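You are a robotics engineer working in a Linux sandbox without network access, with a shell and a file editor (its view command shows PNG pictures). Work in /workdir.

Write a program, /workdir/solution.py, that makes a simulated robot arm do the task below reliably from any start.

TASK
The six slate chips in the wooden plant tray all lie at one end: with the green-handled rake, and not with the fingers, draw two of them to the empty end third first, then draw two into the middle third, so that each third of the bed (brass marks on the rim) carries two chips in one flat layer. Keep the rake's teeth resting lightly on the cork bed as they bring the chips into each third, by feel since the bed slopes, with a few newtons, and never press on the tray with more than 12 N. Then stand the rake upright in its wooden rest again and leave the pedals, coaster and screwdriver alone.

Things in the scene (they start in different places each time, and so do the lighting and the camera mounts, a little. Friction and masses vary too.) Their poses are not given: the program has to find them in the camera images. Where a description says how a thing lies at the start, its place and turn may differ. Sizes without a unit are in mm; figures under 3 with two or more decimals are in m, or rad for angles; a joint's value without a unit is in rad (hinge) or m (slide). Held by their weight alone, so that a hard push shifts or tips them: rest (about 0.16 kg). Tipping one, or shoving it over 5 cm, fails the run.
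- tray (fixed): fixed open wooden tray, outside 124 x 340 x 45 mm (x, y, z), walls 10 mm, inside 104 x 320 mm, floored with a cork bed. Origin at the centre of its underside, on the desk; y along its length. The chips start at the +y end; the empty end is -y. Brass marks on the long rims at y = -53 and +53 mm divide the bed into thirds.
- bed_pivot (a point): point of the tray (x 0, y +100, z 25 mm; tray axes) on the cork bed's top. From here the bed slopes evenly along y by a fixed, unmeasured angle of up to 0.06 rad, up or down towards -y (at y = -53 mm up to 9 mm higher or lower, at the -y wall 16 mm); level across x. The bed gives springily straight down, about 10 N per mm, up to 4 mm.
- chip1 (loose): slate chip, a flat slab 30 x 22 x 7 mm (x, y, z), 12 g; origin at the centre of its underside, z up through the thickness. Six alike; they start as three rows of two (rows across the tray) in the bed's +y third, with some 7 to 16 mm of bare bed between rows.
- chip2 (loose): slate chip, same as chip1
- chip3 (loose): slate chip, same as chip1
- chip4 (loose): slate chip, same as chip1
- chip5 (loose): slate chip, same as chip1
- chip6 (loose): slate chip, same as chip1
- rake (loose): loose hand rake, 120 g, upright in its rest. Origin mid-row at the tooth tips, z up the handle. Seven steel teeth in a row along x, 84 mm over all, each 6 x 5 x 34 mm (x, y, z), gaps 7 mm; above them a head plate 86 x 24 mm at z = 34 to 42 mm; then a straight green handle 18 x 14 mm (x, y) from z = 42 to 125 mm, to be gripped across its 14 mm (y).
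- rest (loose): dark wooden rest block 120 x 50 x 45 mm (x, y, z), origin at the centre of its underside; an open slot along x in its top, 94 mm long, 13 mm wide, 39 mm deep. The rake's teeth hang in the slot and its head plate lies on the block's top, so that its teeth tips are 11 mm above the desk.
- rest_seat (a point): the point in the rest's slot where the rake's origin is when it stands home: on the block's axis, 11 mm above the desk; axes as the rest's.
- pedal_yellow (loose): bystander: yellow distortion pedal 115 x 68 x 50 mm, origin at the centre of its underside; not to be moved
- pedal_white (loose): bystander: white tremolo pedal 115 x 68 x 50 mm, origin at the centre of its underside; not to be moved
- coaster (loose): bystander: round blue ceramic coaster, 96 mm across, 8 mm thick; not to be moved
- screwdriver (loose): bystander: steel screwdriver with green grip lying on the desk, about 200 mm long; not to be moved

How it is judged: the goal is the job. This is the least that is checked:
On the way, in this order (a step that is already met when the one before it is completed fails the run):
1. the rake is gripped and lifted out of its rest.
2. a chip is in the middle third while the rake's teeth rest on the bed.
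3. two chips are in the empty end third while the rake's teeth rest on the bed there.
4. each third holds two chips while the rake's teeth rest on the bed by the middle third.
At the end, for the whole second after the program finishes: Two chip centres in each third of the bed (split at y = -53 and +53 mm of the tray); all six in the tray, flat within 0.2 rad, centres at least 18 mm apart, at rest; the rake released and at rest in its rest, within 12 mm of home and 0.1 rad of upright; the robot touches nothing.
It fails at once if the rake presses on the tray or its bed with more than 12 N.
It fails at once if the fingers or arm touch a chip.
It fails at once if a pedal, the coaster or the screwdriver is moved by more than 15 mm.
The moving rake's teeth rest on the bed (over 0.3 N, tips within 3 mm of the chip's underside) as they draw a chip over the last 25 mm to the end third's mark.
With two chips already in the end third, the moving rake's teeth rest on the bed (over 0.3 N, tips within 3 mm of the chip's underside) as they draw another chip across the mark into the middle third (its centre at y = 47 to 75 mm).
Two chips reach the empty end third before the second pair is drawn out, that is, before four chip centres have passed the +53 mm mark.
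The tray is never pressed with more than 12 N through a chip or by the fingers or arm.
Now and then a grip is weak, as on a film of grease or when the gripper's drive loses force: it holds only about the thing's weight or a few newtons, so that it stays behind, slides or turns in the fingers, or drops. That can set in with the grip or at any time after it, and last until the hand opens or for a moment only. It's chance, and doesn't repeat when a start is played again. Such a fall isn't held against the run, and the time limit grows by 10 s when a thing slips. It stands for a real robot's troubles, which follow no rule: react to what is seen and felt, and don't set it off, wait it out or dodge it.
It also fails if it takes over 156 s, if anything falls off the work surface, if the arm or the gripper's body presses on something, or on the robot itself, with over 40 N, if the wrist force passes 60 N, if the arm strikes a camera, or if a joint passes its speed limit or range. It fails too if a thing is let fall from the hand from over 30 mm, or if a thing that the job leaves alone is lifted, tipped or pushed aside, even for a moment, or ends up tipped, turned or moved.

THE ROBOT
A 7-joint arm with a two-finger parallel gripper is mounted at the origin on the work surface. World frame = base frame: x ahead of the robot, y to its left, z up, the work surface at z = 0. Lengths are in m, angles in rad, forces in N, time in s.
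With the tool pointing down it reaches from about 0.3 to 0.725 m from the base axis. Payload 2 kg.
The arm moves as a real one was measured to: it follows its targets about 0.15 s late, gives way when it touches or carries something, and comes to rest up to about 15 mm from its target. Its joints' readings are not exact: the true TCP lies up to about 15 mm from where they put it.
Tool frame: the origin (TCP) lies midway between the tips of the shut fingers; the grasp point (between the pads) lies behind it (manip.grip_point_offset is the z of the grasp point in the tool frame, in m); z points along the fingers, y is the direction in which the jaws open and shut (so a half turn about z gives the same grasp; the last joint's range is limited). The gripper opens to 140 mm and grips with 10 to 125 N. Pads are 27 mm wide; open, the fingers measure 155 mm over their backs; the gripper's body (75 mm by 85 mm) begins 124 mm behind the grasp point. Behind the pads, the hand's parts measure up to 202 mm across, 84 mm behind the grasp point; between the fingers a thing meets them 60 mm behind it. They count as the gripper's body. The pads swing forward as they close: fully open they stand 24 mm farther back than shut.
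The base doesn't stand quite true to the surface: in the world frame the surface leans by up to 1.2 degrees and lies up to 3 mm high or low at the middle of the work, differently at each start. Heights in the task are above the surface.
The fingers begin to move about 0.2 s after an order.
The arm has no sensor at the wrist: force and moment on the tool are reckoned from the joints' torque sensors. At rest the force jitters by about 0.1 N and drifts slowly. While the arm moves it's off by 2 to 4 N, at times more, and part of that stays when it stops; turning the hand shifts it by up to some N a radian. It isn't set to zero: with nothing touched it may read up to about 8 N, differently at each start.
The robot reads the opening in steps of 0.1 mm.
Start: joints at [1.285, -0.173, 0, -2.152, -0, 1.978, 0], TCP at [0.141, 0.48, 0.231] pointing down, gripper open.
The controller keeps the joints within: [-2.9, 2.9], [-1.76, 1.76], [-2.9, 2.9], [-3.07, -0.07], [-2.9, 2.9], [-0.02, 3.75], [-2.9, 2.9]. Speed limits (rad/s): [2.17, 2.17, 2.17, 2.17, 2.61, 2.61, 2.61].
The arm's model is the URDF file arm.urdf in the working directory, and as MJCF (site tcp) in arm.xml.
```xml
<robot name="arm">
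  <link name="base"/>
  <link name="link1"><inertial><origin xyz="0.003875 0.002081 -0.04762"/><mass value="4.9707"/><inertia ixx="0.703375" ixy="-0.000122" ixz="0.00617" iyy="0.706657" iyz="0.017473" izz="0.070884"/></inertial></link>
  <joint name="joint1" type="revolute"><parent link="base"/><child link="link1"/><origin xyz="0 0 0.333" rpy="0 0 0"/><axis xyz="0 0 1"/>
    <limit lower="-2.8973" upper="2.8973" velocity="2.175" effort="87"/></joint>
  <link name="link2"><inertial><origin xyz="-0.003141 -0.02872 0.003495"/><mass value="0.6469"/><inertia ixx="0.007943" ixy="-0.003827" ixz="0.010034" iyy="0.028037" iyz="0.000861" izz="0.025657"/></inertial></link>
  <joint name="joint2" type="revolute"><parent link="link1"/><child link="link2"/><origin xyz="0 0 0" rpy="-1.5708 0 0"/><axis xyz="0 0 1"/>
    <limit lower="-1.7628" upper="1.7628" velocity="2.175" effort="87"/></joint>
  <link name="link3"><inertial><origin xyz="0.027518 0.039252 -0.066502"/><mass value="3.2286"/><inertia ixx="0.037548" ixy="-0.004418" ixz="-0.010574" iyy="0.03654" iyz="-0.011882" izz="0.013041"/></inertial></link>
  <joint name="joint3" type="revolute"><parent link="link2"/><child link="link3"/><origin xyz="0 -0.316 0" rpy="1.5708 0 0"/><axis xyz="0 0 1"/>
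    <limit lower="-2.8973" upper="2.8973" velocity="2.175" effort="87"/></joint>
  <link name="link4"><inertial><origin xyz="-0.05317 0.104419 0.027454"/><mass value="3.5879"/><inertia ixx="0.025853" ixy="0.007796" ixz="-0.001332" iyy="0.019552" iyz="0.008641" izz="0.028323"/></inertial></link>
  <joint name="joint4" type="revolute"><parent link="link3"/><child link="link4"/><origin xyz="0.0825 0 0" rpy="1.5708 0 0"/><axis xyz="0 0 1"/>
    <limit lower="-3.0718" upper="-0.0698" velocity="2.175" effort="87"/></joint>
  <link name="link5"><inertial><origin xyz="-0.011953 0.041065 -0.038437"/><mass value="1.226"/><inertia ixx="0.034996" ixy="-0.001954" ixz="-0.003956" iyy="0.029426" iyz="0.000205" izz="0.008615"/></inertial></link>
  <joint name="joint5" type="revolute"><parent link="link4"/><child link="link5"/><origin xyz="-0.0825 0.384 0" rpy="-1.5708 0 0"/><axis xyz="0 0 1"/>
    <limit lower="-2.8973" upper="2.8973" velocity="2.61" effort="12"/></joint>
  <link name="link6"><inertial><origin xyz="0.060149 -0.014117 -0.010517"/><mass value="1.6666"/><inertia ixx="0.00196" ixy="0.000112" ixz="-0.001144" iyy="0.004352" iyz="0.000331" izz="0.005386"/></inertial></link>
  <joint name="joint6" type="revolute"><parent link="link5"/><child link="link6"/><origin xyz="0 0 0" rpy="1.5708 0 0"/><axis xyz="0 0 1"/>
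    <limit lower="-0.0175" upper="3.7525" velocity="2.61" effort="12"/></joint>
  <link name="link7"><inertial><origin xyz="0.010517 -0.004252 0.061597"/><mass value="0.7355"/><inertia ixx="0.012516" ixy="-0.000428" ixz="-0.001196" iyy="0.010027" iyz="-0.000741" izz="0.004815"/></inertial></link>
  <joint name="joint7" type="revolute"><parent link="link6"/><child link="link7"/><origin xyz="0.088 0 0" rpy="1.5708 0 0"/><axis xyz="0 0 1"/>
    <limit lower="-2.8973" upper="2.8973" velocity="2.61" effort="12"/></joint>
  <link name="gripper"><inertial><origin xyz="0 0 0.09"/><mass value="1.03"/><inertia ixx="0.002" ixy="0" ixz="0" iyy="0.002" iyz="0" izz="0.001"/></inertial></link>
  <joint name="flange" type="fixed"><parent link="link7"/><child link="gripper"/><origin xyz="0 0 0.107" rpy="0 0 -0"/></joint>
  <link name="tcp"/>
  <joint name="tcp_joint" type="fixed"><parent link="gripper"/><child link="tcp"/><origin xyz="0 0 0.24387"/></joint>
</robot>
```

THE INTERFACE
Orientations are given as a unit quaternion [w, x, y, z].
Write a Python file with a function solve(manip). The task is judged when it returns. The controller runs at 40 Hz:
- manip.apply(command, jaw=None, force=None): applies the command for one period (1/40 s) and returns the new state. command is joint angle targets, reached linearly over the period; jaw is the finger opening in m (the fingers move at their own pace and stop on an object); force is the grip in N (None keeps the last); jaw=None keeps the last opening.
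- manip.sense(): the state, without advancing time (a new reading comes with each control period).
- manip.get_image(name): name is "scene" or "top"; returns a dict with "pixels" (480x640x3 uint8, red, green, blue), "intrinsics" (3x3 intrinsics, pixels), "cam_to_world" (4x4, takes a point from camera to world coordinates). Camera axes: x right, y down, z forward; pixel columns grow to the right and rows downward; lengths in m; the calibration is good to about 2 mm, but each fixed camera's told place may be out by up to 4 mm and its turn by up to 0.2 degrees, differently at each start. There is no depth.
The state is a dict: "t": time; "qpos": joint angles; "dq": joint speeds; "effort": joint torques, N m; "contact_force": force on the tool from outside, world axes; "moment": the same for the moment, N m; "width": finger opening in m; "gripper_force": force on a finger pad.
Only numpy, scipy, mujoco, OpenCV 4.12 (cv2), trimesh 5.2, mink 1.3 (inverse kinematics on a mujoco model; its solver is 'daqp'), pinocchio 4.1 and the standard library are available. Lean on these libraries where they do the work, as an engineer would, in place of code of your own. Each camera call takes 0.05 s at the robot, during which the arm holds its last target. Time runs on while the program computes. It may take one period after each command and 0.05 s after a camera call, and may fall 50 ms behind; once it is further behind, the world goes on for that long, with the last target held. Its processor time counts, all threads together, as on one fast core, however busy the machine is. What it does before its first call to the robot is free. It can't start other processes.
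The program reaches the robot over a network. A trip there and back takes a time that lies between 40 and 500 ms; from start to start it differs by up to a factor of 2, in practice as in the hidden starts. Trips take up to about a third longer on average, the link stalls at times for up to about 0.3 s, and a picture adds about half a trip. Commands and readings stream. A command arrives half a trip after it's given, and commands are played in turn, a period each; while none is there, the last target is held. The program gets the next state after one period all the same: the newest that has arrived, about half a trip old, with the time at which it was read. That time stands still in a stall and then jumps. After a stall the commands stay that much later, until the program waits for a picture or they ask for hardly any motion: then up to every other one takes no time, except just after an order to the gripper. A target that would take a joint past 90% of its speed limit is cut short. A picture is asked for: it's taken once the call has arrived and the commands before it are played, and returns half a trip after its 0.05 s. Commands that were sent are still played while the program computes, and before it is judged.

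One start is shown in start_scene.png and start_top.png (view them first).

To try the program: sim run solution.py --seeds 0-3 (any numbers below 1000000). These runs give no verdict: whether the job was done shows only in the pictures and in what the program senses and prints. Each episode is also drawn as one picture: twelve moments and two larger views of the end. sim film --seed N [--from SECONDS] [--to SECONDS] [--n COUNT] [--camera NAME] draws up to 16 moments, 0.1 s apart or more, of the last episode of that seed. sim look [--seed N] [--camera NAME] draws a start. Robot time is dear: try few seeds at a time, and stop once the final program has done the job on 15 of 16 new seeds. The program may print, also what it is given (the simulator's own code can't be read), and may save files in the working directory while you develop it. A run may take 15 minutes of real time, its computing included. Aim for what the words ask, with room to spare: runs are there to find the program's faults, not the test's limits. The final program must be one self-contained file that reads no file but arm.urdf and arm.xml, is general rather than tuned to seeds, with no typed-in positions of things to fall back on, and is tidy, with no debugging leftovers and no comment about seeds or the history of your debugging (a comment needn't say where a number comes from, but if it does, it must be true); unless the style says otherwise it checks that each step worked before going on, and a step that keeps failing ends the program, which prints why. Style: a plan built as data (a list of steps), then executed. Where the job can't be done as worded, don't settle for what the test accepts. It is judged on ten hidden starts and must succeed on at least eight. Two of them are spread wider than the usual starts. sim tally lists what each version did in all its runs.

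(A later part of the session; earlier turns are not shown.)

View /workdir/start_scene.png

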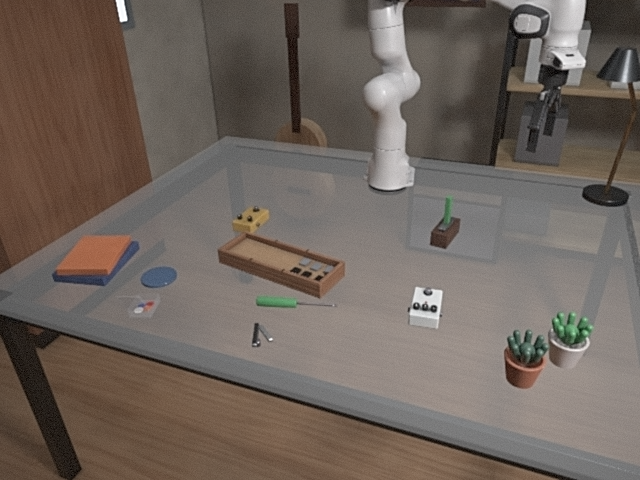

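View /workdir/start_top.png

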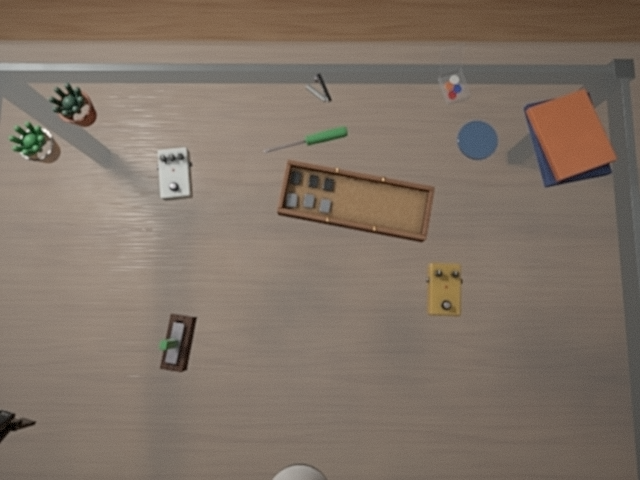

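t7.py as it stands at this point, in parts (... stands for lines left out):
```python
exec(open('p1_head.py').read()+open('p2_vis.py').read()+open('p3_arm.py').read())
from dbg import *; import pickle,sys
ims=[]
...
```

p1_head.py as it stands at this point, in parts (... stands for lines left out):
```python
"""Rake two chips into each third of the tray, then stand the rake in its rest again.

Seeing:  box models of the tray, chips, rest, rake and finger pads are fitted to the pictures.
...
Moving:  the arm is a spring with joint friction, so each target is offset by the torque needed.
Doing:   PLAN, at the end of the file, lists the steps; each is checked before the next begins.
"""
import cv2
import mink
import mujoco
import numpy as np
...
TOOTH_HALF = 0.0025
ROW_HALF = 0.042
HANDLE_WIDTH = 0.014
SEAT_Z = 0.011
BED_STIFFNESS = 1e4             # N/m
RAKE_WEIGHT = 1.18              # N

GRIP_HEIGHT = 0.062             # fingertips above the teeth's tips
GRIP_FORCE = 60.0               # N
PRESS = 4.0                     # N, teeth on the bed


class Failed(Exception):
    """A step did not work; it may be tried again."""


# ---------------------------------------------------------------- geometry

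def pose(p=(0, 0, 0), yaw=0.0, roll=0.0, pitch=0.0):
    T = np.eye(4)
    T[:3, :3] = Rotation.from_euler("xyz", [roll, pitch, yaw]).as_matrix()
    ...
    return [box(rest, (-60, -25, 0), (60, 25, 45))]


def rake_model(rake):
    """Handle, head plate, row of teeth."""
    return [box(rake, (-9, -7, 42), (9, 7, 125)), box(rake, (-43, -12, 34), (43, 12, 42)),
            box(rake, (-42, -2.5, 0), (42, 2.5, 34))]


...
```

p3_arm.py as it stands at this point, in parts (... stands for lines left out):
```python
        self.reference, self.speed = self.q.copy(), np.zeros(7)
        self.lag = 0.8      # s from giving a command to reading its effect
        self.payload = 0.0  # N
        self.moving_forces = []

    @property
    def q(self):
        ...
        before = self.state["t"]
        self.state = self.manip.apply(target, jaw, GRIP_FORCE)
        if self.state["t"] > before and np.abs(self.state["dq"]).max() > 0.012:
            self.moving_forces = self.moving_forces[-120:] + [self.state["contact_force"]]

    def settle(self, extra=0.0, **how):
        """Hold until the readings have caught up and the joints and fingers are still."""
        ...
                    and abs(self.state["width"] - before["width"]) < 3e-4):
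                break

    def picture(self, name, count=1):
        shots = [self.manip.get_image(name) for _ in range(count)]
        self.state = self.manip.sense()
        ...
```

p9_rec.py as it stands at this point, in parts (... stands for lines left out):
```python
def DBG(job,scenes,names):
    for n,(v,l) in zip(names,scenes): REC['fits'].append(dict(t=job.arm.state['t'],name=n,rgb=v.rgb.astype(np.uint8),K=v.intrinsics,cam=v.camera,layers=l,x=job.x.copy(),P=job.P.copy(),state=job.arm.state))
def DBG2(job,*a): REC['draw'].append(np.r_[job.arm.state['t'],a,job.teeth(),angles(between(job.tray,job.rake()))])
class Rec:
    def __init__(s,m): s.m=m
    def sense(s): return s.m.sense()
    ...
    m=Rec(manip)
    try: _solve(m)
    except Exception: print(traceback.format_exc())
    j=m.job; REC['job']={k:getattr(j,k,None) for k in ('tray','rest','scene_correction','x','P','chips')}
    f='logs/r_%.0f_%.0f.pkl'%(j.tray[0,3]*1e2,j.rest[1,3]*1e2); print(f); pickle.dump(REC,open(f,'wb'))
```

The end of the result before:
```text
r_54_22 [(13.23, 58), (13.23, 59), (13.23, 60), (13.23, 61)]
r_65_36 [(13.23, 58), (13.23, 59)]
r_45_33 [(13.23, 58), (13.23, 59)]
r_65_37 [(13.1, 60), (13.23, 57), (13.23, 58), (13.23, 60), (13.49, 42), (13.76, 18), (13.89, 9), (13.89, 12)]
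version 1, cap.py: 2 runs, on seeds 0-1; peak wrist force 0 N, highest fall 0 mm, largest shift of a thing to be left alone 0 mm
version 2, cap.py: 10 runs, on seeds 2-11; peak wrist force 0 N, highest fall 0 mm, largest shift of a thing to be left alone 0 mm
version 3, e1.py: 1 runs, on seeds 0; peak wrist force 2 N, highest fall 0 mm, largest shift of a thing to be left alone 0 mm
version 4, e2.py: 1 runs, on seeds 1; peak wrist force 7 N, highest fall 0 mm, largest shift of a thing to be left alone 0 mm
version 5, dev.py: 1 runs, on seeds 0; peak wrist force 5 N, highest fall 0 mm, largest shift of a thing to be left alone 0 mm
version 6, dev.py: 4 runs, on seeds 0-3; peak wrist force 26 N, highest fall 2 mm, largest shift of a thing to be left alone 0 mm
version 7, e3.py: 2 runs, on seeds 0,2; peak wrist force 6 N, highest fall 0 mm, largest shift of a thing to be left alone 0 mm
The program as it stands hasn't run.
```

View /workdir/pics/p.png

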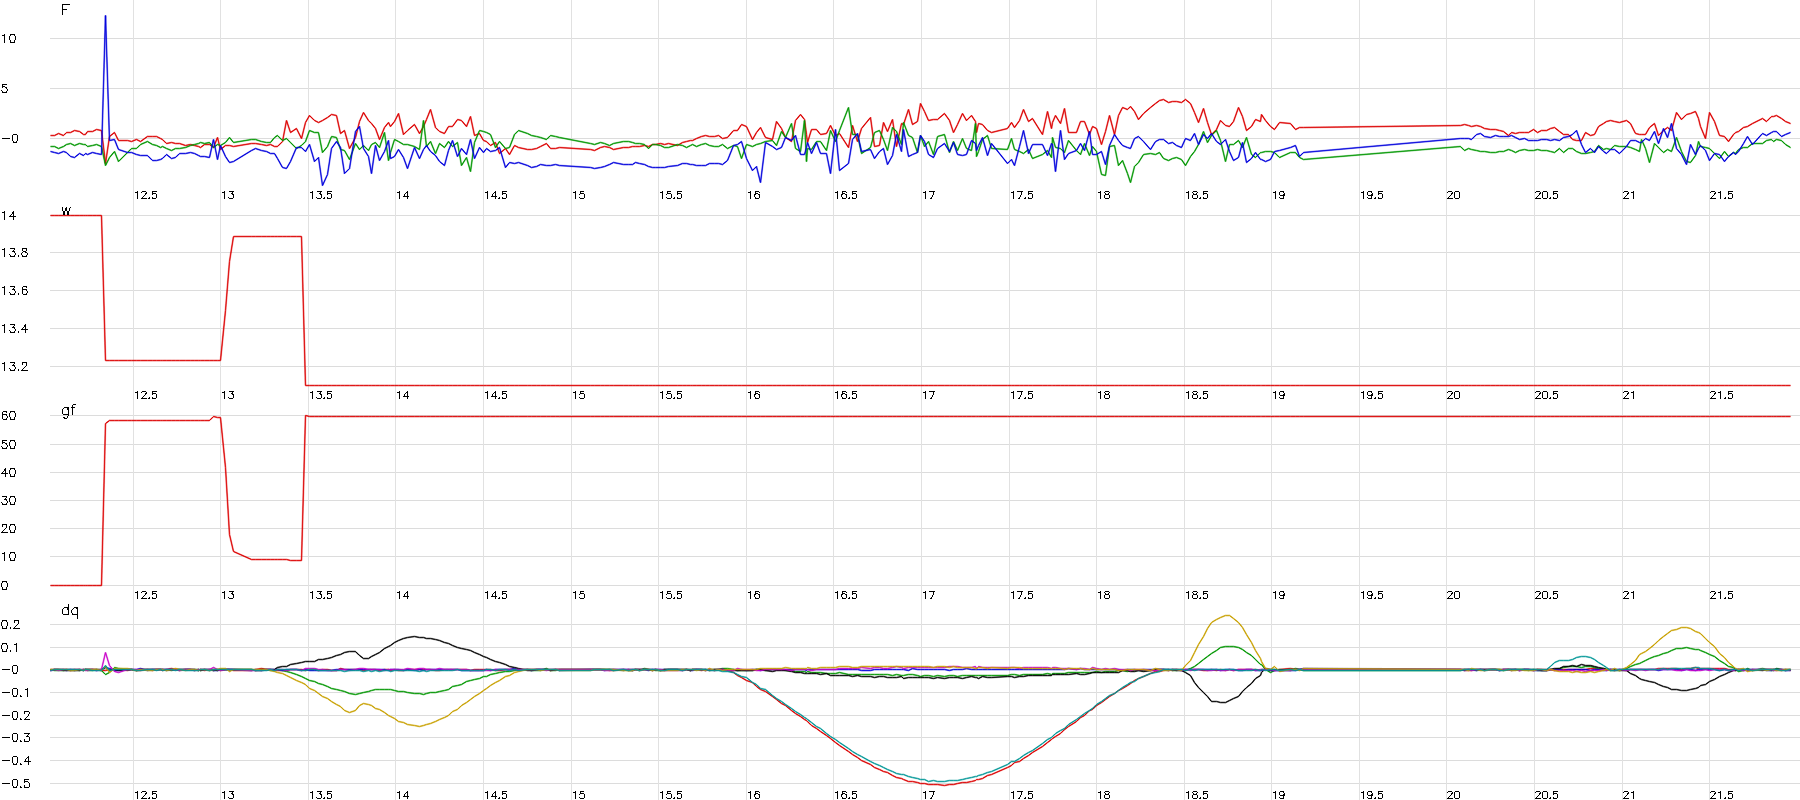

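```bash
cd /workdir; python - <<'E'
s=open('p1_head.py').read()
s=s.replace('''def rake_model(rake):
    """Handle, head plate, row of teeth."""''','''def rake_model(rake, sunk=0):
    """Handle, head plate, and the row of teeth as far as it is not sunk in the slot."""''').replace("box(rake, (-42, -2.5, 0), (42, 2.5, 34))","box(rake, (-42, -2.5, sunk), (42, 2.5, 34))")
s=s.replace("SEAT_Z = 0.011\n","SEAT_Z, REST_TOP = 0.011, 0.045\n")
s=s.replace('''PRESS = 4.0                     # N, teeth on the bed
''','''PRESS = 4.0                     # N, teeth on the bed
HOVER = 0.016                   # teeth over the bed when passing above the chips
CARRY = 0.105                   # teeth over the desk when passing above everything else
''')
s=s.replace('''class Failed(Exception):
    """A step did not work; it may be tried again."""
''','''class Failed(Exception):
    """A step did not work; it may be tried again."""


class Slipped(Failed):
    """The rake has moved in the fingers, or they hold it weakly."""
''')
s=s.replace("import cv2\n","from collections import deque, namedtuple\n\nimport cv2\n")
open('p1_head.py','w').write(s)

s=open('p2_vis.py').read()
s+='''
def without_rake(view, rake):
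    """The picture with the standing rake painted over."""
    mask = cv2.dilate(view.silhouette(rake_model(rake)[:2]), np.ones((5, 5), np.uint8))
    rgb = cv2.inpaint(view.rgb.round().astype(np.uint8), mask, 3, cv2.INPAINT_TELEA)
    return View(rgb.astype(np.float32), view.intrinsics, view.camera)


def find_standing_rake(views, rest):
    """Poses of the rest and of the rake standing in or on it, or None if no handle stands there."""
    def unpack(x):
        block = rest @ pose((x[0], x[1], 0), x[2])
        return block, block @ pose(x[3:6] + SEAT_Z * UP, *x[6:])

    def scenes(x):
        block, rake = unpack(x)
        return [(view, rake_model(rake)[:2] + rest_model(block)) for view in views]

    x = mean = np.zeros(9)
    prior = spread(0.005, 0.005, 0.05, [0.005] * 3, [0.1] * 3)
    for smooth in (2.5, 1.0, 0.0):
        x, _ = fit([Patch(*scene, smooth=smooth) for scene in scenes(x)], scenes, mean, prior, x, rounds=4)
    handle = place(unpack(x)[1], np.linspace(0.06, 0.12, 8)[None, :, None] * UP)
    if all(view.sample(view.greenness(), handle).mean() > 0.25 for view in views):
        return unpack(x)
    return None


def spot_fingertips(view, backdrop, tips, pads, reach=14):
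    """How many pixels from their expected place the black fingertips are."""
    dark = np.clip(1 - view.brightness() / (backdrop.brightness() + 1), 0, 0.5)
    inside = view.silhouette(tips).astype(np.float32)
    ring = cv2.dilate(inside, np.ones((9, 9))) * (1 - view.silhouette(pads))
    u, v, w, h = cv2.boundingRect((inside + ring > 0).astype(np.uint8))
    if inside.any() and ring.any():
        kernel = (inside / inside.sum() - ring / ring.sum())[v:v + h, u:u + w]
        area = cv2.getRectSubPix(dark, (w + 2 * reach, h + 2 * reach), (u + (w - 1) / 2, v + (h - 1) / 2))
        _, contrast, _, where = cv2.minMaxLoc(cv2.matchTemplate(area, kernel, cv2.TM_CCORR))
        if contrast > 0.15:
            return np.subtract(where, reach)
    raise Failed("the fingertips do not show in the picture")

'''
open('p2_vis.py','w').write(s)

s=open('p3_arm.py').read()
s=s.replace('''        self.moving_forces = []
''','''        self.weakest_grip = np.inf
        self.moving_forces = deque([self.state["contact_force"][2]], maxlen=120)
''').replace('''            self.moving_forces = self.moving_forces[-120:] + [self.state["contact_force"]]
''','''            self.moving_forces.append(self.state["contact_force"][2])
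        self.weakest_grip = min(self.weakest_grip, self.state["gripper_force"])
''')
s=s.replace('''    def picture(self''','''    def set_jaws(self, opening):
        self.restart()
        self.settle(0.45, jaw=opening)

    def picture(self''')
open('p3_arm.py','w').write(s)
E
cat > p4_job.py <<'E'

# ---------------------------------------------------------------- the job

# The filter's state: errors of the joint readings, a shift between robot and cameras,
# the rake's x, z and pitch in the hand, and the bed's slope.
OFFSETS, SHIFT, GRIP, SLOPE = slice(0, 7), slice(7, 10), slice(10, 13), slice(13, 14)
ALONG, SLIDE, TWIST = 10, 11, 12

VERTICAL_STIFFNESS = 900.0  # N/m of the arm, about
DRAG = 0.4                  # friction of the teeth on the cork, about


def chip_corners(chip):
    signs = np.array([[1, 1], [1, -1], [-1, 1], [-1, -1]])
    return (signs * CHIP_HALF) @ pose(yaw=chip[2])[:2, :2].T + chip[:2]


def gap_between(near, far):
    """y, yaw and room on each side of the best place for the teeth between two sets of chips."""
    near, far = (np.concatenate([chip_corners(chip) for chip in chips]) for chips in (near, far))
    options = []
    for yaw in np.linspace(-0.06, 0.06, 13):
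        across = np.array([-np.sin(yaw), np.cos(yaw)])
        lo, hi = (near @ across).max(), (far @ across).min()
        room = min((hi - lo) / 2 - TOOTH_HALF, 0.006)
        options.append((lo + TOOTH_HALF + room, yaw, room))
    return max(options, key=lambda option: option[2] - 0.005 * abs(option[1]))


def thirds(chips):
    """How many chips lie in the empty end's, the middle and the full end's third."""
    return tuple(int(n) for n in np.histogram(chips[:, 1], [-1, -MARK, MARK, 1])[0])


class Job:
    def __init__(self, manip):
        self.arm = Arm(manip)
        self.x = np.zeros(14)
        self.P = spread([0.008] * 7, [0.004] * 3, [0.001] * 3, 0.04)
        self.holding = self.slipped = self.at_tray = self.bed_felt = False
        self.standing = None        # the rake's pose while it is known to stand in its rest
        self.chips_known = False

    def say(self, text):
        print(f"{self.arm.state['t']:6.1f} s  {text}")

    # ---- what is believed

    def hand(self, x=None):
        x = self.x if x is None else x
        T = self.arm.hand(self.arm.q + x[OFFSETS])
        T[:3, 3] += x[SHIFT]
        return T

    def grip(self, x=None):
        """The rake's pose in the hand. It twists about a point 20 mm up the pads."""
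        along, slide, twist = (self.x if x is None else x)[GRIP]
        return pose((along, 0, slide + 0.02), pitch=twist) @ pose(-(GRIP_HEIGHT + 0.02) * UP)

    def rake(self, x=None):
        return self.hand(x) @ self.grip(x)

    def slope(self, x=None):
        return (self.x if x is None else x)[SLOPE].item()

    def teeth(self, x=None):
        """The middle of the teeth's tips: x, y in the tray, and height over the bed."""
        p = between(self.tray, self.rake(x))[:3, 3]
        return p - (PIVOT_Z + self.slope(x) * (p[1] - PIVOT_Y)) * UP

    def over_bed(self, y, height, yaw=0.0):
        """Pose of the rake upright on the tray's centre line, its teeth so high over the bed."""
        z = PIVOT_Z + self.slope() * (y - PIVOT_Y) + height
        return facing_ahead(self.tray @ pose((0, y, z), yaw))

    def over_tray(self, y, yaw=0.0):
        return facing_ahead(self.tray @ pose((0, y, CARRY), yaw))

    def over_rest(self, height):
        """Pose of the rake upright, so high over its seat."""
        return facing_ahead(self.rest @ pose((SEAT_Z + height) * UP))

    def safe_height(self, y):
        """A height over the bed at y that surely is clear of it."""
        ahead = y - self.teeth()[1]
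        _, H = jacobian(lambda x: self.teeth(x)[2:] - self.slope(x) * ahead, self.x)
        return 0.003 + 2.5 * np.sqrt((H @ self.P @ H.T).item())

    def bare_spot(self, wanted):
        """The y nearest to the wanted one where the teeth can come down well clear of all chips."""
        ys = np.arange(-0.13, 0.13, 0.005)
        ys = ys[np.abs(ys[:, None] - self.chips[:, 1]).min(1) > 0.028]
        return ys[np.abs(ys - wanted).argmin()]

    def doubt(self, part, *sigmas):
        self.P[part, part] += spread(*sigmas)

    def learn(self, error, *sigmas):
        """Kalman update with the knowledge that error(x) is zero."""
        r, H = jacobian(lambda x: np.atleast_1d(error(x)), self.x)
        gain = self.P @ H.T @ np.linalg.inv(H @ self.P @ H.T + spread(*sigmas))
        self.x, self.P = self.x - gain @ r, self.P - gain @ H @ self.P

    # ---- moving

    def track(self, hand, **how):
        q = self.arm.joints_for(pose(-self.x[SHIFT]) @ hand, self.arm.reference + self.x[OFFSETS])
        self.arm.step(q - self.x[OFFSETS], **how)

    def move_hand(self, *goals, speed=0.2, settle=True, **how):
        """Through the goals, stopping at each. Long moves swing round the base."""
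        self.arm.restart()
        start = self.hand()
        for goal in goals:
            turn = Rotation.from_matrix(start[:3, :3].T @ goal[:3, :3]).as_rotvec()
            a, b = complex(*start[:2, 3]), complex(*goal[:2, 3])
            length = np.linalg.norm(goal[:3, 3] - start[:3, 3])
            count = int(max(0.4 + length / speed, 1.8 * np.sqrt(np.linalg.norm(turn))) / DT)
            for u in np.arange(1, count + 1) / count:
                u = u ** 3 * (10 - 15 * u + 6 * u * u)
                xy = a * (b / a) ** u if abs(b - a) > 0.25 else a + (b - a) * u
                T = pose((xy.real, xy.imag, start[2, 3] + (goal[2, 3] - start[2, 3]) * u))
                T[:3, :3] = start[:3, :3] @ Rotation.from_rotvec(turn * u).as_matrix()
                self.track(T, **how)
            start = goal
        if settle:
            self.arm.settle()

    def move_rake(self, *goals, **how):
        self.move_hand(*[goal @ np.linalg.inv(self.grip()) for goal in goals], **how)

    def rise_to(self, height):
        """Waypoints (one or none) that take the rake straight up to a height over the desk."""
        rake = self.rake()
        short = height - between(self.tray, rake)[2, 3]
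        return [pose(short * UP) @ rake] if short > 0.005 else []

    def hop_to(self, y, height, yaw=0.0):
        """Take the rake, which is in or over the tray, above the chips to a place over the bed."""
        _, y_now, height_now = self.teeth()
        way = [self.over_bed(y_now, HOVER)] if height_now < HOVER - 0.003 else []
        if abs(y - y_now) > 0.005 and max(height, HOVER) < height_now - 0.02:
            way.append(self.over_bed(y, height_now, yaw))
        elif abs(y - y_now) > 0.005 and height < HOVER:
            way.append(self.over_bed(y, HOVER, yaw))
        self.move_rake(*way, self.over_bed(y, height, yaw), speed=0.12)

    def feel_down(self, depth, speed=0.005):
        """Lower the hand until the rake meets something; returns the force, or 0 if it met nothing.

        The force reading wanders as the arm moves, so it only helps to stop early. Contact is
        confirmed by how far the springy arm is held back.
        """
        arm = self.arm
        arm.restart()
        self.force_zero = np.mean(arm.moving_forces)
        start, gone = self.hand(), 0.0

        def held_back():
            return self.hand()[2, 3] - (start[2, 3] - gone)

        while gone < depth:
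            felt = 0.0
            while gone < depth:
                gone += speed * DT
                self.track(pose(-gone * UP) @ start)
                felt += 0.25 * (arm.state["contact_force"][2] - self.force_zero - felt)
                sprung = VERTICAL_STIFFNESS * (held_back() - speed * arm.lag)
                if sprung > 1.8 - np.clip(0.5 * (felt - 1), 0, 2):
                    break
            arm.settle()
            DBG3(self, f"  gone {gone/MM:.1f} held {held_back()/MM:.1f} F {arm.state['contact_force'][2]-self.force_zero:.1f} teeth {self.teeth()/MM}")
            if held_back() > 1.5 * MM:
                return VERTICAL_STIFFNESS * held_back()
        return 0.0

    # ---- looking

    def look(self, name):
        view = self.arm.picture(name)
        if name == "scene":
            view = view.moved(self.scene_turn @ self.chips_turn if self.at_tray else self.scene_turn)
        return view

    def see_fingers(self, *names, search=False):
        """Correct the belief about the empty hand from pictures of its fingertips."""
        views = [self.look(name) for name in names]
        backdrops = [self.backdrop[name] for name in names]
        width = self.arm.state["width"]

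        def scenes(x, length=65):
            return [(view, pad_model(self.hand(x), width, view.eye, length)) for view in views]

        self.doubt(SHIFT, [0.001] * 3)
        x = self.x.copy()
        if search:
            moves = [spot_fingertips(view, backdrop, tips, pads) for backdrop, (view, tips), (_, pads)
                     in zip(backdrops, scenes(x, 25), scenes(x))]
            rates = [jacobian(view.project, self.hand()[:3, 3])[1] for view in views]
            x[SHIFT] += np.linalg.lstsq(np.vstack(rates), np.hstack(moves), rcond=None)[0]
        for smooth in (1.2, 0.0):
            patches = [Patch(view, pads, view.brightness(), backdrop.brightness(), tips, smooth=smooth)
                       for backdrop, (view, pads), (_, tips) in zip(backdrops, scenes(x), scenes(x, 22))]
            x, P = fit(patches, scenes, self.x, self.P, x, rounds=4)
        DBG3(self, f"  fingers moved {(self.hand(x)-self.hand())[:3,3]/MM}")
        self.x, self.P = x, P
        DBG(self, scenes(x), names)

    def see_rake(self):
        """Correct the belief about the held rake from a picture. Notes whether it has slipped."""
        arm, view = self.arm, self.look("scene")
        width = arm.state["width"]
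        if width < HANDLE_WIDTH / 2:
            self.holding = self.slipped = False
            arm.payload = 0.0
            raise Failed("the rake has slid out of the fingers")

        def scenes(x, length=65):
            rake = self.rake(x)
            sunk = 0 if self.at_tray else (REST_TOP - between(self.rest, rake)[2, 3]) / MM
            near, far = pad_model(self.hand(x), width, view.eye, length)
            handle, plate, teeth = rake_model(rake, np.clip(sunk, 0, 33))
            return [(view, [near, handle, far, plate, teeth])]

        def patch(around, smooth):
            focus = [layer for x in around for k, layer in enumerate(scenes(x, 25)[0][1]) if k != 1]
            wall = [box(facing_ahead(self.tray), (52, -170, 0), (62, 170, 45))] if self.at_tray else None
            return Patch(*scenes(around[0])[0], backdrop=self.backdrop["bare"].rgb, focus=focus,
                         hidden=wall, smooth=smooth)

        def refine(x, covariance):
            for smooth in (1.5, 0.0):
                x, P = fit([patch([x], smooth)], scenes, self.x, covariance, x, rounds=4)
            return x, P

        self.doubt(SHIFT, 0.001, 0.001, 0.0003)
        slid = np.tile(self.x, (21, 1))
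        slid[:, SLIDE] = np.linspace(-0.06, 0.02, 21)
        wide = patch(slid[[15, 0, 7, 20]], 1.5)
        start = min(slid, key=lambda x: np.sum(wide.misfit(*scenes(x)[0]) ** 2))
        loose = self.P.copy()
        loose[GRIP, GRIP] += spread(0.001, 0.02, 0.1)
        x, P = refine(start, loose)
        moved = abs(x[SLIDE] - self.x[SLIDE]) > 0.003 or abs(x[TWIST] - self.x[TWIST]) > 0.07
        DBG3(self, f"  loose d {(x-self.x)[GRIP]*1e3} start {start[SLIDE]/MM:.0f} weakest {arm.weakest_grip:.0f}")
        if not moved and arm.weakest_grip > GRIP_FORCE / 2:
            x, P = refine(self.x, self.P)
        DBG3(self, f"  rake moved {(self.rake(x)-self.rake())[:3,3]/MM} grip {x[GRIP]*1e3}")
        self.x, self.P = x, P
        arm.weakest_grip = arm.state["gripper_force"]
        self.slipped |= moved or arm.weakest_grip < GRIP_FORCE / 2
        DBG(self, scenes(x), ["scene"])

    def check_rake(self):
        self.see_rake()
        if self.slipped:
            raise Failed(f"the grip is weak or has slipped (the rake is {self.x[SLIDE] / MM:+.0f} mm up in it)")

    def see_chips(self):
        """Swing the arm out of the top camera's way and measure all six chips."""
        ends = place(self.tray, [[0, 0.17, 0], [0, -0.17, 0]])
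        bearing = np.arctan2(ends[:, 1], ends[:, 0]).max() + 0.15
        aside = self.over_tray(0)
        aside[:2, 3] = min(np.hypot(*self.tray[:2, 3]), 0.58) * np.array([np.cos(bearing), np.sin(bearing)])
        self.move_rake(*self.rise_to(CARRY), aside, settle=False)
        self.at_tray = False
        top = self.look("top")
        rough = spot_chips(top, bed_frame(self.tray, self.slope()))
        self.chips, self.chips_known = measure_chips(top, self.tray, self.slope(), rough), True
        self.say(f"  chips at y = {np.round(self.chips[:, 1] / MM).astype(int).tolist()} mm")
        DBG3(self, f"  chips {(self.chips[:,1]/MM).round(1)} x {(self.chips[:,0]/MM).round(0)} {self.chips[:,2].round(2)}")

    def see_standing_rake(self):
        """With the empty hand shown beside the rest, find the rake in it."""
        self.at_tray = False
        hand = self.hand()
        self.move_hand(pose(max(0.19 - hand[2, 3], 0) * UP) @ hand, self.showing_pose(), settle=False)
        top, scene = self.look("top"), self.look("scene")
        found = find_standing_rake([top, scene], self.rest)
        if found is None:
            raise Failed("the rake does not stand in its rest, and cannot be picked up where it fell")
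        self.rest, self.standing = found[0], facing_ahead(found[1])
        self.backdrop["scene"] = scene
        DBG(self, [(v, rake_model(found[1])[:2] + rest_model(found[0])) for v in (top, scene)], ["top", "scene"])

    def showing_pose(self):
        """A hand pose near the rest in which both cameras see the fingertips against a light ground.

        The hand leans away from the top camera, which the wrist would otherwise block.
        """
        options = []
        brightness = {name: cv2.erode(self.backdrop[name].brightness(), np.ones((17, 17)))
                      for name in ("top", "scene")}
        eye = self.backdrop["top"].eye
        side = np.sign(self.rest[1, 3] - eye[1])
        for dx in (0, -0.05, 0.05, -0.1, -0.15, -0.2, -0.25):
            for dy in (0.05, 0.1, 0, -0.05):
                tips = self.rest[:3, 3] + [dx, side * dy, 0.175]
                lean = max(0.6 - np.arctan2(abs(tips[1] - eye[1]), eye[2] - tips[2]), 0)
                hand = pose(tips, roll=-side * lean)
                wrist = np.hypot(*place(hand, 0.35 * UP)[:2])
                ground = min(self.backdrop[name].sample(image, tips[None, None]).item()
                             for name, image in brightness.items())
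                cost = np.hypot(dx, dy - 0.05) + 0.01 * max(80 - ground, 0) + 10 * max(wrist - 0.7, 0)
                options.append((cost, hand))
        return min(options, key=lambda option: option[0])[1]

    # ---- holding the rake

    def close_on(self, rake, *sigmas):
        """Shut the fingers on the rake, which stands at the given pose (sigmas: its x, z, pitch)."""
        arm = self.arm
        arm.set_jaws(0.0)
        if abs(arm.state["width"] - HANDLE_WIDTH) > 0.003:
            raise Failed(f"the fingers shut to {arm.state['width'] / MM:.0f} mm, so not on the handle")

        def apart(x):
            T = between(rake, self.rake(x))
            return T[0, 3], T[2, 3], angles(T)[1]

        self.doubt(GRIP, 0.05, 0.05, 0.5)
        self.learn(apart, *sigmas)
        self.holding, self.slipped, self.bed_felt = True, False, False
        arm.payload, arm.weakest_grip = RAKE_WEIGHT, arm.state["gripper_force"]

    def let_go(self, opening):
        self.arm.set_jaws(opening)
        self.holding, self.slipped, self.arm.payload = False, False, 0.0

    def pick_from_rest(self):
        if self.standing is None:
            self.let_go(0.07)
            self.see_standing_rake()
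            self.x, self.P = self.belief_at_rest
        rake, self.standing = self.standing, None
        held = pose(place(rake, GRIP_HEIGHT * UP)) @ pose(-self.rest[:3, 3]) @ facing_ahead(self.rest)
        self.move_hand(pose(0.1 * UP) @ held, held, jaw=0.07)
        self.see_fingers("scene")
        self.move_hand(held)
        self.close_on(rake, 0.001, 0.0005, 0.005)
        self.belief_at_rest, self.regripped = (self.x.copy(), self.P.copy()), False
        self.move_rake(pose(0.022 * UP) @ self.rake(), speed=0.05)
        self.check_rake()

    def regrip_on_bed(self):
        """Stand the rake on its teeth, let it lean in the loosened fingers, and take it afresh."""
        _, y, height = self.teeth()
        if height > CHIP_HEIGHT + 0.003:
            y = self.bare_spot(y)
            self.hop_to(y, self.safe_height(y))
            self.see_rake()
        self.feel_down(max(self.teeth()[2], 0) + self.safe_height(y))
        self.see_rake()
        where = between(self.tray, self.rake())
        rake = facing_ahead(self.tray @ pose(where[:3, 3], angles(where)[2]))
        self.let_go(0.03)
        self.move_hand(rake @ pose(GRIP_HEIGHT * UP), speed=0.03)
        self.close_on(rake, 0.002, 0.001, 0.01 if self.teeth()[2] < 0.003 else 0.08)
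        self.regripped = True
        if thirds(self.chips)[0] == 0:
            self.doubt(SLOPE, 0.02)
        self.lift_off_bed()

    def lift_off_bed(self):
        """Only a little, so that a rake that stays behind is still between the fingers."""
        self.move_rake(self.over_bed(self.teeth()[1] + 0.002, HOVER), speed=0.03)
        self.check_rake()

    def set_in_rest(self):
        """Lower the rake into the slot by feel and let go of it."""
        if between(self.rest, self.rake())[2, 3] > REST_TOP or self.at_tray:
            self.carry_to_rest()
        for dx, dy in np.array([(0, 0), (0, 3), (0, -3), (-4, 0), (4, 0)]) * MM:
            height = between(self.over_rest(0), self.rake())[2, 3]
            if dx or dy or height > REST_TOP - SEAT_Z:
                height = REST_TOP - SEAT_Z + 0.005
                above = self.over_rest(height) @ pose((dx, dy, 0))
                rake = self.rake()
                self.move_rake(pose((above[2, 3] - rake[2, 3]) * UP) @ rake, above)
            self.feel_down(height + 0.008, speed=0.008)
            self.see_rake()
            DBG3(self, f"  rake at {between(self.over_rest(0), self.rake())[:3,3]/MM}")
            if between(self.over_rest(0), self.rake())[2, 3] < 0.007:
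                self.let_go(0.07)
                return
            self.say("  the teeth missed the slot")
        raise Failed("the teeth do not go into the slot")

    def carry_to_rest(self):
        """Back to the belief that held at the rest, apart from what has changed in the grip."""
        way = self.rise_to(CARRY)
        x, P = (part.copy() for part in self.belief_at_rest)
        if self.regripped or abs(self.x[SLIDE] - x[SLIDE]) > 0.002:
            x[GRIP] = self.x[GRIP]
            P[GRIP, GRIP] += spread(0.002, 0.001, 0.01)
        self.x, self.P, self.at_tray, self.bed_felt = x, P, False, False
        self.move_rake(*way, self.over_rest(CARRY - SEAT_Z))
        self.see_rake()

    # ---- raking

    def carry_to_tray(self, y):
        if not self.at_tray:
            self.move_rake(*self.rise_to(CARRY), self.over_tray(y))
            self.at_tray = True
            if not self.bed_felt:
                self.doubt(SHIFT, [0.0015] * 3)
            self.check_rake()

    def touch_bed(self, y):
        height = self.safe_height(y)
        self.hop_to(y, height)
        force = self.feel_down(2 * height + 0.004)
        self.check_rake()
        if not force:
            raise Failed("the teeth did not meet the bed")
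        self.learn(lambda x: self.teeth(x)[2] + force / BED_STIFFNESS, 0.0003)

    def enter_gap(self, y, yaw, room):
        """Set the teeth on the bed between two rows; the height at which they stop tells chip from cork."""
        self.hop_to(y, HOVER, yaw)
        self.check_rake()
        for aside in np.array([0, -1, 1]) * np.clip(room + 0.0005, 0.0015, 0.004):
            self.hop_to(y + aside, CHIP_HEIGHT + 0.004, yaw)
            force = self.feel_down(CHIP_HEIGHT + 0.0095)
            self.check_rake()
            if force and abs(self.teeth()[2]) < CHIP_HEIGHT / 2:
                self.learn(lambda x: self.teeth(x)[2] + force / BED_STIFFNESS, 0.0003)
                return
            self.say("  the teeth did not come down on the bed")
            self.hop_to(self.teeth()[1], HOVER, yaw)
        self.chips_known = self.bed_felt = False
        raise Failed("the teeth do not get between the rows")

    def draw_to(self, goal, speed=0.025):
        """Draw the rake along the bed, following the height it feels and holding the force on it."""
        arm = self.arm
        arm.restart()
        self.chips_known = False
        y, yaw = self.teeth()[1], angles(between(facing_ahead(self.tray), self.rake()))[2]
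        to_hand = np.linalg.inv(self.grip())
        t, height, press, forces = 0.0, self.teeth()[2], PRESS, []
        while y > goal:
            t += DT
            y -= speed * DT * min(t / 0.5, 1, np.sqrt((y - goal) / 0.006) + 0.05)
            _, y_felt, height_felt = self.teeth()
            forces.append(arm.state["contact_force"][2] - self.force_zero)
            if y_felt - y > speed * (arm.lag + 0.4) + 0.015 or np.mean(forces[-8:]) > 2.3 * PRESS:
                self.move_rake(self.over_bed(y_felt + 0.002, HOVER), speed=0.05)
                raise Failed("the rake met too much resistance")
            height = np.clip(height + DT / 0.8 * (height_felt - height), -0.008, 0.008)
            press = np.clip(press + 0.3 * DT * (PRESS - forces[-1]), PRESS - 1.0, PRESS + 1.5)
            push = self.tray[:3, :3] @ [0, -DRAG * PRESS * min(t / 0.5, 1), -press]
            self.track(self.over_bed(y, height, yaw * max(1 - t / 2, 0)) @ to_hand, push=push)
            DBG2(self, y, forces[-1], press)
        arm.settle(push=-press * UP)
        self.say(f"  drawn with {np.mean(forces):.1f} N on the bed")
        DBG3(self, f"  chip should be at {self.teeth()[1]/MM-13.5:.1f}")

    # ---- the plan's steps; each can be begun again from wherever it failed

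    def look_around(self):
        arm = self.arm
        began = arm.state["t"]
        top, scene = arm.picture("top", 2), arm.picture("scene", 2)
        arm.lag = (arm.state["t"] - began) / 4
        self.tray, self.rest, self.scene_turn = survey(top, scene)
        self.standing = self.over_rest(0)
        scene = scene.moved(self.scene_turn)
        self.backdrop = {"top": top, "scene": scene, "bare": without_rake(scene, self.standing)}
        self.chips = measure_chips(top, self.tray, 0, spot_chips(top, bed_frame(self.tray, 0)))
        if thirds(self.chips) != (0, 0, 6):
            raise Failed("the six chips do not all show at one end of the tray")
        self.chips_known, self.chips_turn = True, square_on_chips(scene, self.tray, self.chips)
        DBG3(self, f"pan {angles(self.chips_turn)*1400} lag {self.arm.lag:.2f} tray {self.tray[:3,3]} {angles(self.tray)} rest {self.rest[:3,3]} {angles(self.rest)[2]:.2f}")

    def find_hand(self):
        self.move_hand(self.showing_pose(), jaw=0.0, speed=0.3)
        self.see_fingers("top", "scene", search=True)
        self.belief_at_rest = self.x.copy(), self.P.copy()

    def hold_rake(self):
        """Have the rake firmly in hand, whatever has happened to it."""
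        if self.holding and self.slipped:
            if self.at_tray:
                self.regrip_on_bed()
            else:
                self.set_in_rest()
        if not self.holding:
            self.pick_from_rest()

    def feel_bed(self):
        """Touch the bare bed for its height and, unless that is known, its slope."""
        self.hold_rake()
        if self.bed_felt:
            return
        spots = [self.bare_spot(y) for y in (0.02, -0.05)]
        self.carry_to_tray(spots[0])
        self.touch_bed(spots[0])
        if self.P[SLOPE, SLOPE].item() > 0.008 ** 2:
            self.touch_bed(spots[1])
        self.bed_felt = True
        self.say(f"  the bed slopes by {self.slope():+.3f} rad")

    def draw_pair(self, first, goal, wanted):
        """Draw two chips (counted from the empty end) to y = goal, so that the thirds hold wanted."""
        def done():
            if not self.chips_known:
                self.see_chips()
            return thirds(self.chips) == wanted and np.abs(self.chips[first:first + 2, 1] - goal).max() < 0.04

        self.hold_rake()
        if done():
            return
        y, yaw, room = gap_between(self.chips[first:first + 2], self.chips[first + 2:])
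        DBG3(self, f"  gap {y/MM:.1f} {yaw:.2f} room {room/MM:.1f}")
        if y < goal + 0.03 or room < -0.002:
            raise Failed(f"the thirds hold {thirds(self.chips)} chips, and no pair can be drawn")
        self.feel_bed()
        self.carry_to_tray(y)
        self.enter_gap(y, yaw, room)
        self.draw_to(goal + CHIP_HALF[1] + TOOTH_HALF)
        self.lift_off_bed()
        if not done():
            raise Failed(f"the thirds hold {thirds(self.chips)} chips")

    def return_rake(self):
        if self.holding:
            self.set_in_rest()
        self.see_standing_rake()
        T = between(self.over_rest(0), self.standing)
        off, tilt = np.linalg.norm(T[:3, 3]), np.arccos(min(T[2, 2], 1))
        self.say(f"  the rake stands {off / MM:.0f} mm from home and {tilt:.2f} rad from upright")
        if off > 0.009 or tilt > 0.08:
            self.pick_from_rest()
            self.move_rake(*self.rise_to(CARRY))
            raise Failed("the rake was not seated")


# ---------------------------------------------------------------- the plan

Step = namedtuple("Step", "title action args", defaults=[()])

PLAN = [
    Step("find the tray, the chips and the rake", Job.look_around),
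    Step("find the hand in the cameras", Job.find_hand),
    Step("take the rake", Job.hold_rake),
    Step("feel the bed", Job.feel_bed),
    Step("draw two chips to the empty end", Job.draw_pair, (0, -2 * MARK, (2, 0, 4))),
    Step("draw two chips into the middle", Job.draw_pair, (2, 0.0, (2, 2, 2))),
    Step("stand the rake in its rest", Job.return_rake),
]
TRIES = 4


def solve(manip):
    job = Job(manip)
    for step in PLAN:
        job.say(step.title)
        for _ in range(TRIES):
            try:
                step.action(job, *step.args)
                break
            except Failed as failure:
                reason = failure
                job.say(f"  failed: {reason}")
                job.arm.settle()
        else:
            job.say(f"giving up: could not {step.title}: {reason}")
            return
    job.say("done")
E
python - <<'E'
s=open('p1_head.py').read()
s=s.replace('''

class Slipped(Failed):
    """The rake has moved in the fingers, or they hold it weakly."""
''','')
open('p1_head.py','w').write(s)
s=open('p9_rec.py').read()
s=s.replace("class Rec:","def DBG3(job,t): job.say(t)\nclass Rec:").replace("'scene_correction'","'scene_turn'")
open('p9_rec.py','w').write(s)
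E
sh mk.sh; sim run dev.py --seeds 0,6,11
```

```text
seed 0: ran (98.65 s, 2.11 s of it while the program computed)
  peaks (forces smoothed over 0.04 s; joint_speed as a share of its limit): {'wrist_N': 6.49, 'joint_speed': 0.29}
  printed:
       0.0 s  find the tray, the chips and the rake
       3.1 s  pan [ 0.824 -0.514  0.   ] lag 0.76 tray [0.54 0.02 0.  ] [ 0.016  0.003 -0.215] rest [0.415 0.225 0.003] -0.15
       3.1 s  find the hand in the cameras
       8.4 s    fingers moved [-4.482  9.672 -6.861]
       8.4 s  take the rake
      12.2 s    fingers moved [ 0.971 -2.08   0.474]
      17.3 s    loose d [   0.453  -10.182 -106.234] start -12 weakest 58
      17.3 s    rake moved [  9.329  -1.492 -10.354] grip [   0.339  -10.458 -106.308]
      17.3 s    failed: the grip is weak or has slipped (the rake is -10 mm up in it)
      21.7 s    gone 19.4 held -0.3 F -2.9 teeth [-156.446  175.053  -22.325]
      22.6 s    loose d [-1.229 13.914 37.703] start 4 weakest 58
      22.6 s    rake moved [-3.999 -0.303 13.622] grip [ -0.89    3.457 -68.605]
      22.6 s    rake at [ 5.621 -0.442  5.296]
      33.1 s    fingers moved [-0.225 -0.042 -0.285]
      38.4 s    loose d [  -0.056   -6.347 -133.459] start -8 weakest 58
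      38.4 s    rake moved [11.034 -1.783 -5.954] grip [  -0.539   -6.419 -134.752]
      38.4 s    failed: the grip is weak or has slipped (the rake is -6 mm up in it)
      42.7 s    gone 19.4 held -0.3 F -0.3 teeth [-154.336  177.142  -22.326]
      43.5 s    loose d [ 1.227 16.643 31.844] start 12 weakest 58
      43.5 s    rake moved [-1.503 -0.728 16.1  ] grip [   0.688   10.224 -102.908]
      43.5 s    rake at [11.231  1.038  7.79 ]
      43.5 s    the teeth missed the slot
      48.1 s    gone 12.0 held 7.1 F 8.1 teeth [-165.795  177.126   19.642]
      48.9 s    loose d [  0.312 -15.811  11.291] start -8 weakest 58
      48.9 s    rake moved [ -2.559   1.742 -15.619] grip [  1.001  -5.587 -91.617]
      48.9 s    rake at [-1.565  3.624 17.99 ]
      48.9 s    the teeth missed the slot
      54.1 s    gone 19.4 held 0.0 F 1.8 teeth [-164.755  169.645    5.133]
      58.4 s    gone 47.2 held 1.4 F 3.0 teeth [-164.084  168.525  -21.257]
      59.4 s    loose d [-1.692  6.096 80.596] start 0 weakest 58
      59.4 s    rake moved [-7.456  1.214  6.514] grip [ -0.691   0.509 -11.021]
      59.4 s    rake at [-5.257 -5.983 -0.762]
      69.8 s    fingers moved [-0.232 -0.089 -0.242]
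      74.9 s    loose d [ -1.495  -6.22  -88.999] start -8 weakest 58
      74.9 s    rake moved [ 6.814 -0.627 -5.736] grip [ -1.852  -6.376 -81.621]
      74.9 s    failed: the grip is weak or has slipped (the rake is -6 mm up in it)
      79.3 s    gone 20.4 held -0.3 F -1.3 teeth [-162.279  171.744  -22.345]
      80.2 s    loose d [ 0.099 12.554  1.026] start 8 weakest 58
      80.2 s    rake moved [-0.261 -1.137 12.603] grip [ -1.753   6.178 -80.594]
      80.2 s    rake at [ 4.848 -3.398  4.283]
      90.7 s    fingers moved [-0.176 -0.469 -0.065]
      95.8 s    loose d [  1.409  -6.045 -50.642] start -8 weakest 58
      95.8 s    rake moved [ 4.713 -0.966 -6.654] grip [  1.137  -6.043 -44.333]
      95.8 s    failed: the grip is weak or has slipped (the rake is -6 mm up in it)
      96.8 s  giving up: could not take the rake: the grip is weak or has slipped (the rake is -6 mm up in it)
    logs/r_54_23.pkl
seed 6: ran (116.16 s, 3.46 s of it while the program computed)
  peaks (forces smoothed over 0.04 s; joint_speed as a share of its limit): {'wrist_N': 7.28, 'joint_speed': 0.54}
  printed:
       0.0 s  find the tray, the chips and the rake
       3.1 s  pan [ 0.542 -0.246  0.   ] lag 0.77 tray [0.613 0.006 0.   ] [ 0.002  0.023 -0.054] rest [ 0.51  -0.23   0.002] -0.02
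       3.1 s  find the hand in the cameras
       9.5 s    fingers moved [ 4.427  6.94  -4.002]
       9.5 s  take the rake
      13.5 s    fingers moved [-0.017  0.76  -0.641]
      19.0 s    loose d [2.284 1.124 0.038] start 0 weakest 58
      19.0 s    rake moved [ 0.789 -0.552  0.291] grip [ 1.645  0.75  -0.175]
      19.0 s  feel the bed
      23.4 s    loose d [ 0.385 -0.283 27.808] start 0 weakest 58
      23.4 s    rake moved [-1.573  2.952  1.582] grip [1.945 0.612 4.298]
      30.2 s    gone 19.8 held 5.1 F 5.5 teeth [ 0.957 19.783 -3.361]
      31.2 s    loose d [ 0.58   1.325 -8.396] start 4 weakest 58
      31.2 s    rake moved [-0.367 -0.476  0.242] grip [2.395 0.679 3.838]
      37.8 s    gone 13.4 held 4.8 F 2.5 teeth [  0.856 -50.498  -3.882]
      38.7 s    loose d [-0.529  0.978 -0.428] start 0 weakest 58
      38.7 s    rake moved [-0.968 -0.192  0.131] grip [2.282 0.817 3.58 ]
      38.7 s    the bed slopes by +0.062 rad
      38.7 s  draw two chips to the empty end
      38.7 s    gap 84.5 0.00 room 5.0
      42.6 s    loose d [ 1.09  -0.425 21.838] start 0 weakest 58
      42.6 s    rake moved [0.204 1.199 0.08 ] grip [2.591 0.832 1.779]
      47.9 s    gone 14.9 held 5.3 F 5.2 teeth [ 0.53  84.349  1.12 ]
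      48.9 s    loose d [ 2.063 -1.847  4.38 ] start 0 weakest 58
      48.9 s    rake moved [ 2.217 -0.148 -0.001] grip [2.919 0.773 2.517]
      57.4 s    drawn with 3.9 N on the bed
      57.4 s    chip should be at -106.4
      60.1 s    loose d [-0.217  0.447 25.977] start 4 weakest 58
      60.1 s    rake moved [ 0.435 -1.254  0.11 ] grip [2.879 0.816 2.382]
      64.1 s    chips at y = [-104, -104, 105, 105, 141, 143] mm
      64.1 s    chips [-104.4 -104.   105.4  105.5  141.3  142.9] x [-23.  27.  24. -22.  23. -23.] [-0.01  0.02  0.03 -0.13 -0.1   0.05]
      64.1 s  draw two chips into the middle
      64.1 s    gap 123.6 -0.02 room 3.5
      67.0 s    loose d [ 0.391 -0.928 32.127] start 0 weakest 58
      67.0 s    rake moved [-0.725  2.2    0.314] grip [3.055 0.637 4.51 ]
      69.8 s    loose d [ 1.037 -0.244 58.549] start 0 weakest 58
      69.8 s    rake moved [-1.253 -0.302  0.249] grip [3.247 0.641 5.214]
      73.9 s    gone 8.5 held 4.5 F 5.1 teeth [  0.937 123.312   6.636]
      74.7 s    loose d [ 0.99  -0.233  3.849] start 0 weakest 58
      74.7 s    rake moved [-0.518  0.224  0.184] grip [3.358 0.652 4.58 ]
      74.7 s    the teeth did not come down on the bed
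      81.8 s    gone 14.6 held 4.5 F 5.2 teeth [  0.712 119.181   0.632]
      82.6 s    loose d [ 1.87  -0.582 24.826] start 0 weakest 58
      82.6 s    rake moved [ 0.726 -0.099  0.091] grip [3.516 0.7   4.528]
      88.3 s    drawn with 4.3 N on the bed
      88.3 s    chip should be at -0.4
      90.9 s    loose d [ -0.75    0.815 -23.084] start 4 weakest 58
      90.9 s    rake moved [-0.23  -0.769 -0.014] grip [3.503 0.743 3.795]
      94.4 s    chips at y = [-104, -104, 2, 2, 141, 143] mm
      94.4 s    chips [-104.4 -103.9    1.9    2.2  141.1  142.9] x [-24.  27. -19.  25.  23. -23.] [-0.01  0.    0.01  0.03 -0.09  0.05]
      94.4 s  stand the rake in its rest
      99.1 s    loose d [ 2.687  0.977 19.616] start 0 weakest 58
      99.1 s    rake moved [ 1.237 -0.086  0.225] grip [ 1.702  0.763 -1.158]
     108.2 s    gone 47.0 held 7.7 F 7.5 teeth [ -88.405 -241.237  -14.144]
     109.0 s    loose d [ 1.279  1.683 27.078] start 4 weakest 58
     109.0 s    rake moved [-0.078 -1.454  0.271] grip [2.424 1.157 1.028]
     109.0 s    rake at [ 1.055 -1.889  0.108]
     114.4 s    the rake stands 4 mm from home and 0.01 rad from upright
     114.4 s  done
    logs/r_61_-23.pkl
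seed 11: ran (99.98 s, 3.47 s of it while the program computed)
  peaks (forces smoothed over 0.04 s; joint_speed as a share of its limit): {'wrist_N': 5.44, 'joint_speed': 0.51}
  printed:
       0.0 s  find the tray, the chips and the rake
       2.6 s  pan [0.48 0.76 0.  ] lag 0.66 tray [ 0.602 -0.073  0.   ] [-0.005 -0.003 -0.207] rest [ 0.58  -0.326  0.001] -0.17
       2.6 s  find the hand in the cameras
       8.9 s    fingers moved [ 2.542  7.748 -2.166]
       8.9 s  take the rake
      12.4 s    fingers moved [-0.726 -0.386 -1.223]
      17.2 s    loose d [ 2.657  1.482 26.972] start 0 weakest 58
      17.2 s    rake moved [-0.436  0.695  0.539] grip [2.009 1.186 1.174]
      17.2 s  feel the bed
      21.4 s    loose d [ 1.502 -0.095 45.139] start 4 weakest 58
      21.4 s    rake moved [-2.371  3.624  2.128] grip [2.828 1.146 8.388]
      26.4 s    gone 11.6 held 4.3 F 5.2 teeth [ 0.105 19.759  4.04 ]
      27.2 s    loose d [ 0.95   0.448 18.976] start 0 weakest 58
      27.2 s    rake moved [ 0.638 -0.054  0.731] grip [ 3.167  1.279 10.616]
      33.0 s    gone 10.9 held 3.8 F 4.5 teeth [  0.316 -49.838  -2.69 ]
      33.7 s    loose d [ 0.42   0.116 44.325] start 0 weakest 58
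      33.7 s    rake moved [0.516 0.051 0.396] grip [ 3.229  1.297 12.957]
      33.7 s    the bed slopes by -0.040 rad
      33.7 s  draw two chips to the empty end
      33.7 s    gap 85.0 0.01 room 3.6
      37.4 s    loose d [-0.333 -0.701 57.341] start 0 weakest 58
      37.4 s    rake moved [-0.866  1.676  0.462] grip [ 3.386  1.114 15.342]
      42.2 s    gone 13.0 held 4.2 F 5.4 teeth [ 0.362 84.598  1.622]
      42.9 s    loose d [ 0.666 -1.861 54.63 ] start -4 weakest 58
      42.9 s    rake moved [0.597 0.371 0.511] grip [ 3.501  1.067 16.701]
      51.2 s    drawn with 4.1 N on the bed
      51.2 s    chip should be at -108.7
      53.6 s    loose d [ 0.59  -1.15  13.742] start -4 weakest 58
      53.6 s    rake moved [ 2.105 -1.12  -0.01 ] grip [ 3.616  0.98  17.245]
      57.4 s    chips at y = [-108, -106, 102, 106, 140, 141] mm
      57.4 s    chips [-108.1 -105.8  102.1  105.7  139.6  141.3] x [-23.  28. -26.  25. -22.  25.] [ 0.03 -0.02  0.04  0.11  0.1   0.02]
      57.4 s  draw two chips into the middle
      57.4 s    gap 122.3 0.05 room 3.6
      60.2 s    loose d [ 0.683 -0.111 32.144] start 0 weakest 58
      60.2 s    rake moved [-1.524  1.441  0.271] grip [ 3.822  0.941 18.653]
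      62.8 s    loose d [ 0.787 -0.9   19.207] start 0 weakest 58
      62.8 s    rake moved [-0.21  -0.01   0.276] grip [ 3.914  0.868 18.549]
      67.7 s    gone 14.0 held 4.1 F 5.1 teeth [  0.33  122.327   0.567]
      68.5 s    loose d [  0.2     1.517 -11.364] start 4 weakest 58
      68.5 s    rake moved [ 0.72  -0.211  0.32 ] grip [ 3.96   0.855 18.632]
      74.1 s    drawn with 4.4 N on the bed
      74.1 s    chip should be at -1.8
      76.5 s    loose d [ 0.253 -0.959  7.845] start -4 weakest 58
      76.5 s    rake moved [ 1.237 -0.07  -0.042] grip [ 3.987  0.788 18.476]
      79.8 s    chips at y = [-108, -106, -1, 1, 140, 141] mm
      79.8 s    chips [-108.1 -105.9   -1.1    0.7  139.6  141.3] x [-23.  28. -25.  26. -22.  25.] [ 0.02  0.    0.01 -0.02  0.11  0.04]
      79.8 s  stand the rake in its rest
      84.2 s    loose d [ 2.885  0.483 21.588] start 0 weakest 58
      84.2 s    rake moved [0.374 0.675 0.03 ] grip [2.35  0.672 5.383]
      92.6 s    gone 45.0 held 6.1 F 7.8 teeth [  30.228 -251.999  -14.166]
      93.3 s    loose d [ 1.098  3.298 29.761] start 4 weakest 58
      93.3 s    rake moved [-2.273  0.574  3.335] grip [ 3.448  3.97  35.145]
      93.3 s    rake at [-1.98   0.242  3.172]
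      98.2 s    the rake stands 3 mm from home and 0.01 rad from upright
      98.2 s  done
    logs/r_60_-33.pkl
seed 0 drawn, picture: /workdir/pics/film_24_0.png
seed 6 drawn, picture: /workdir/pics/film_24_6.png
seed 11 drawn, picture: /workdir/pics/film_24_11.png
3 run
```

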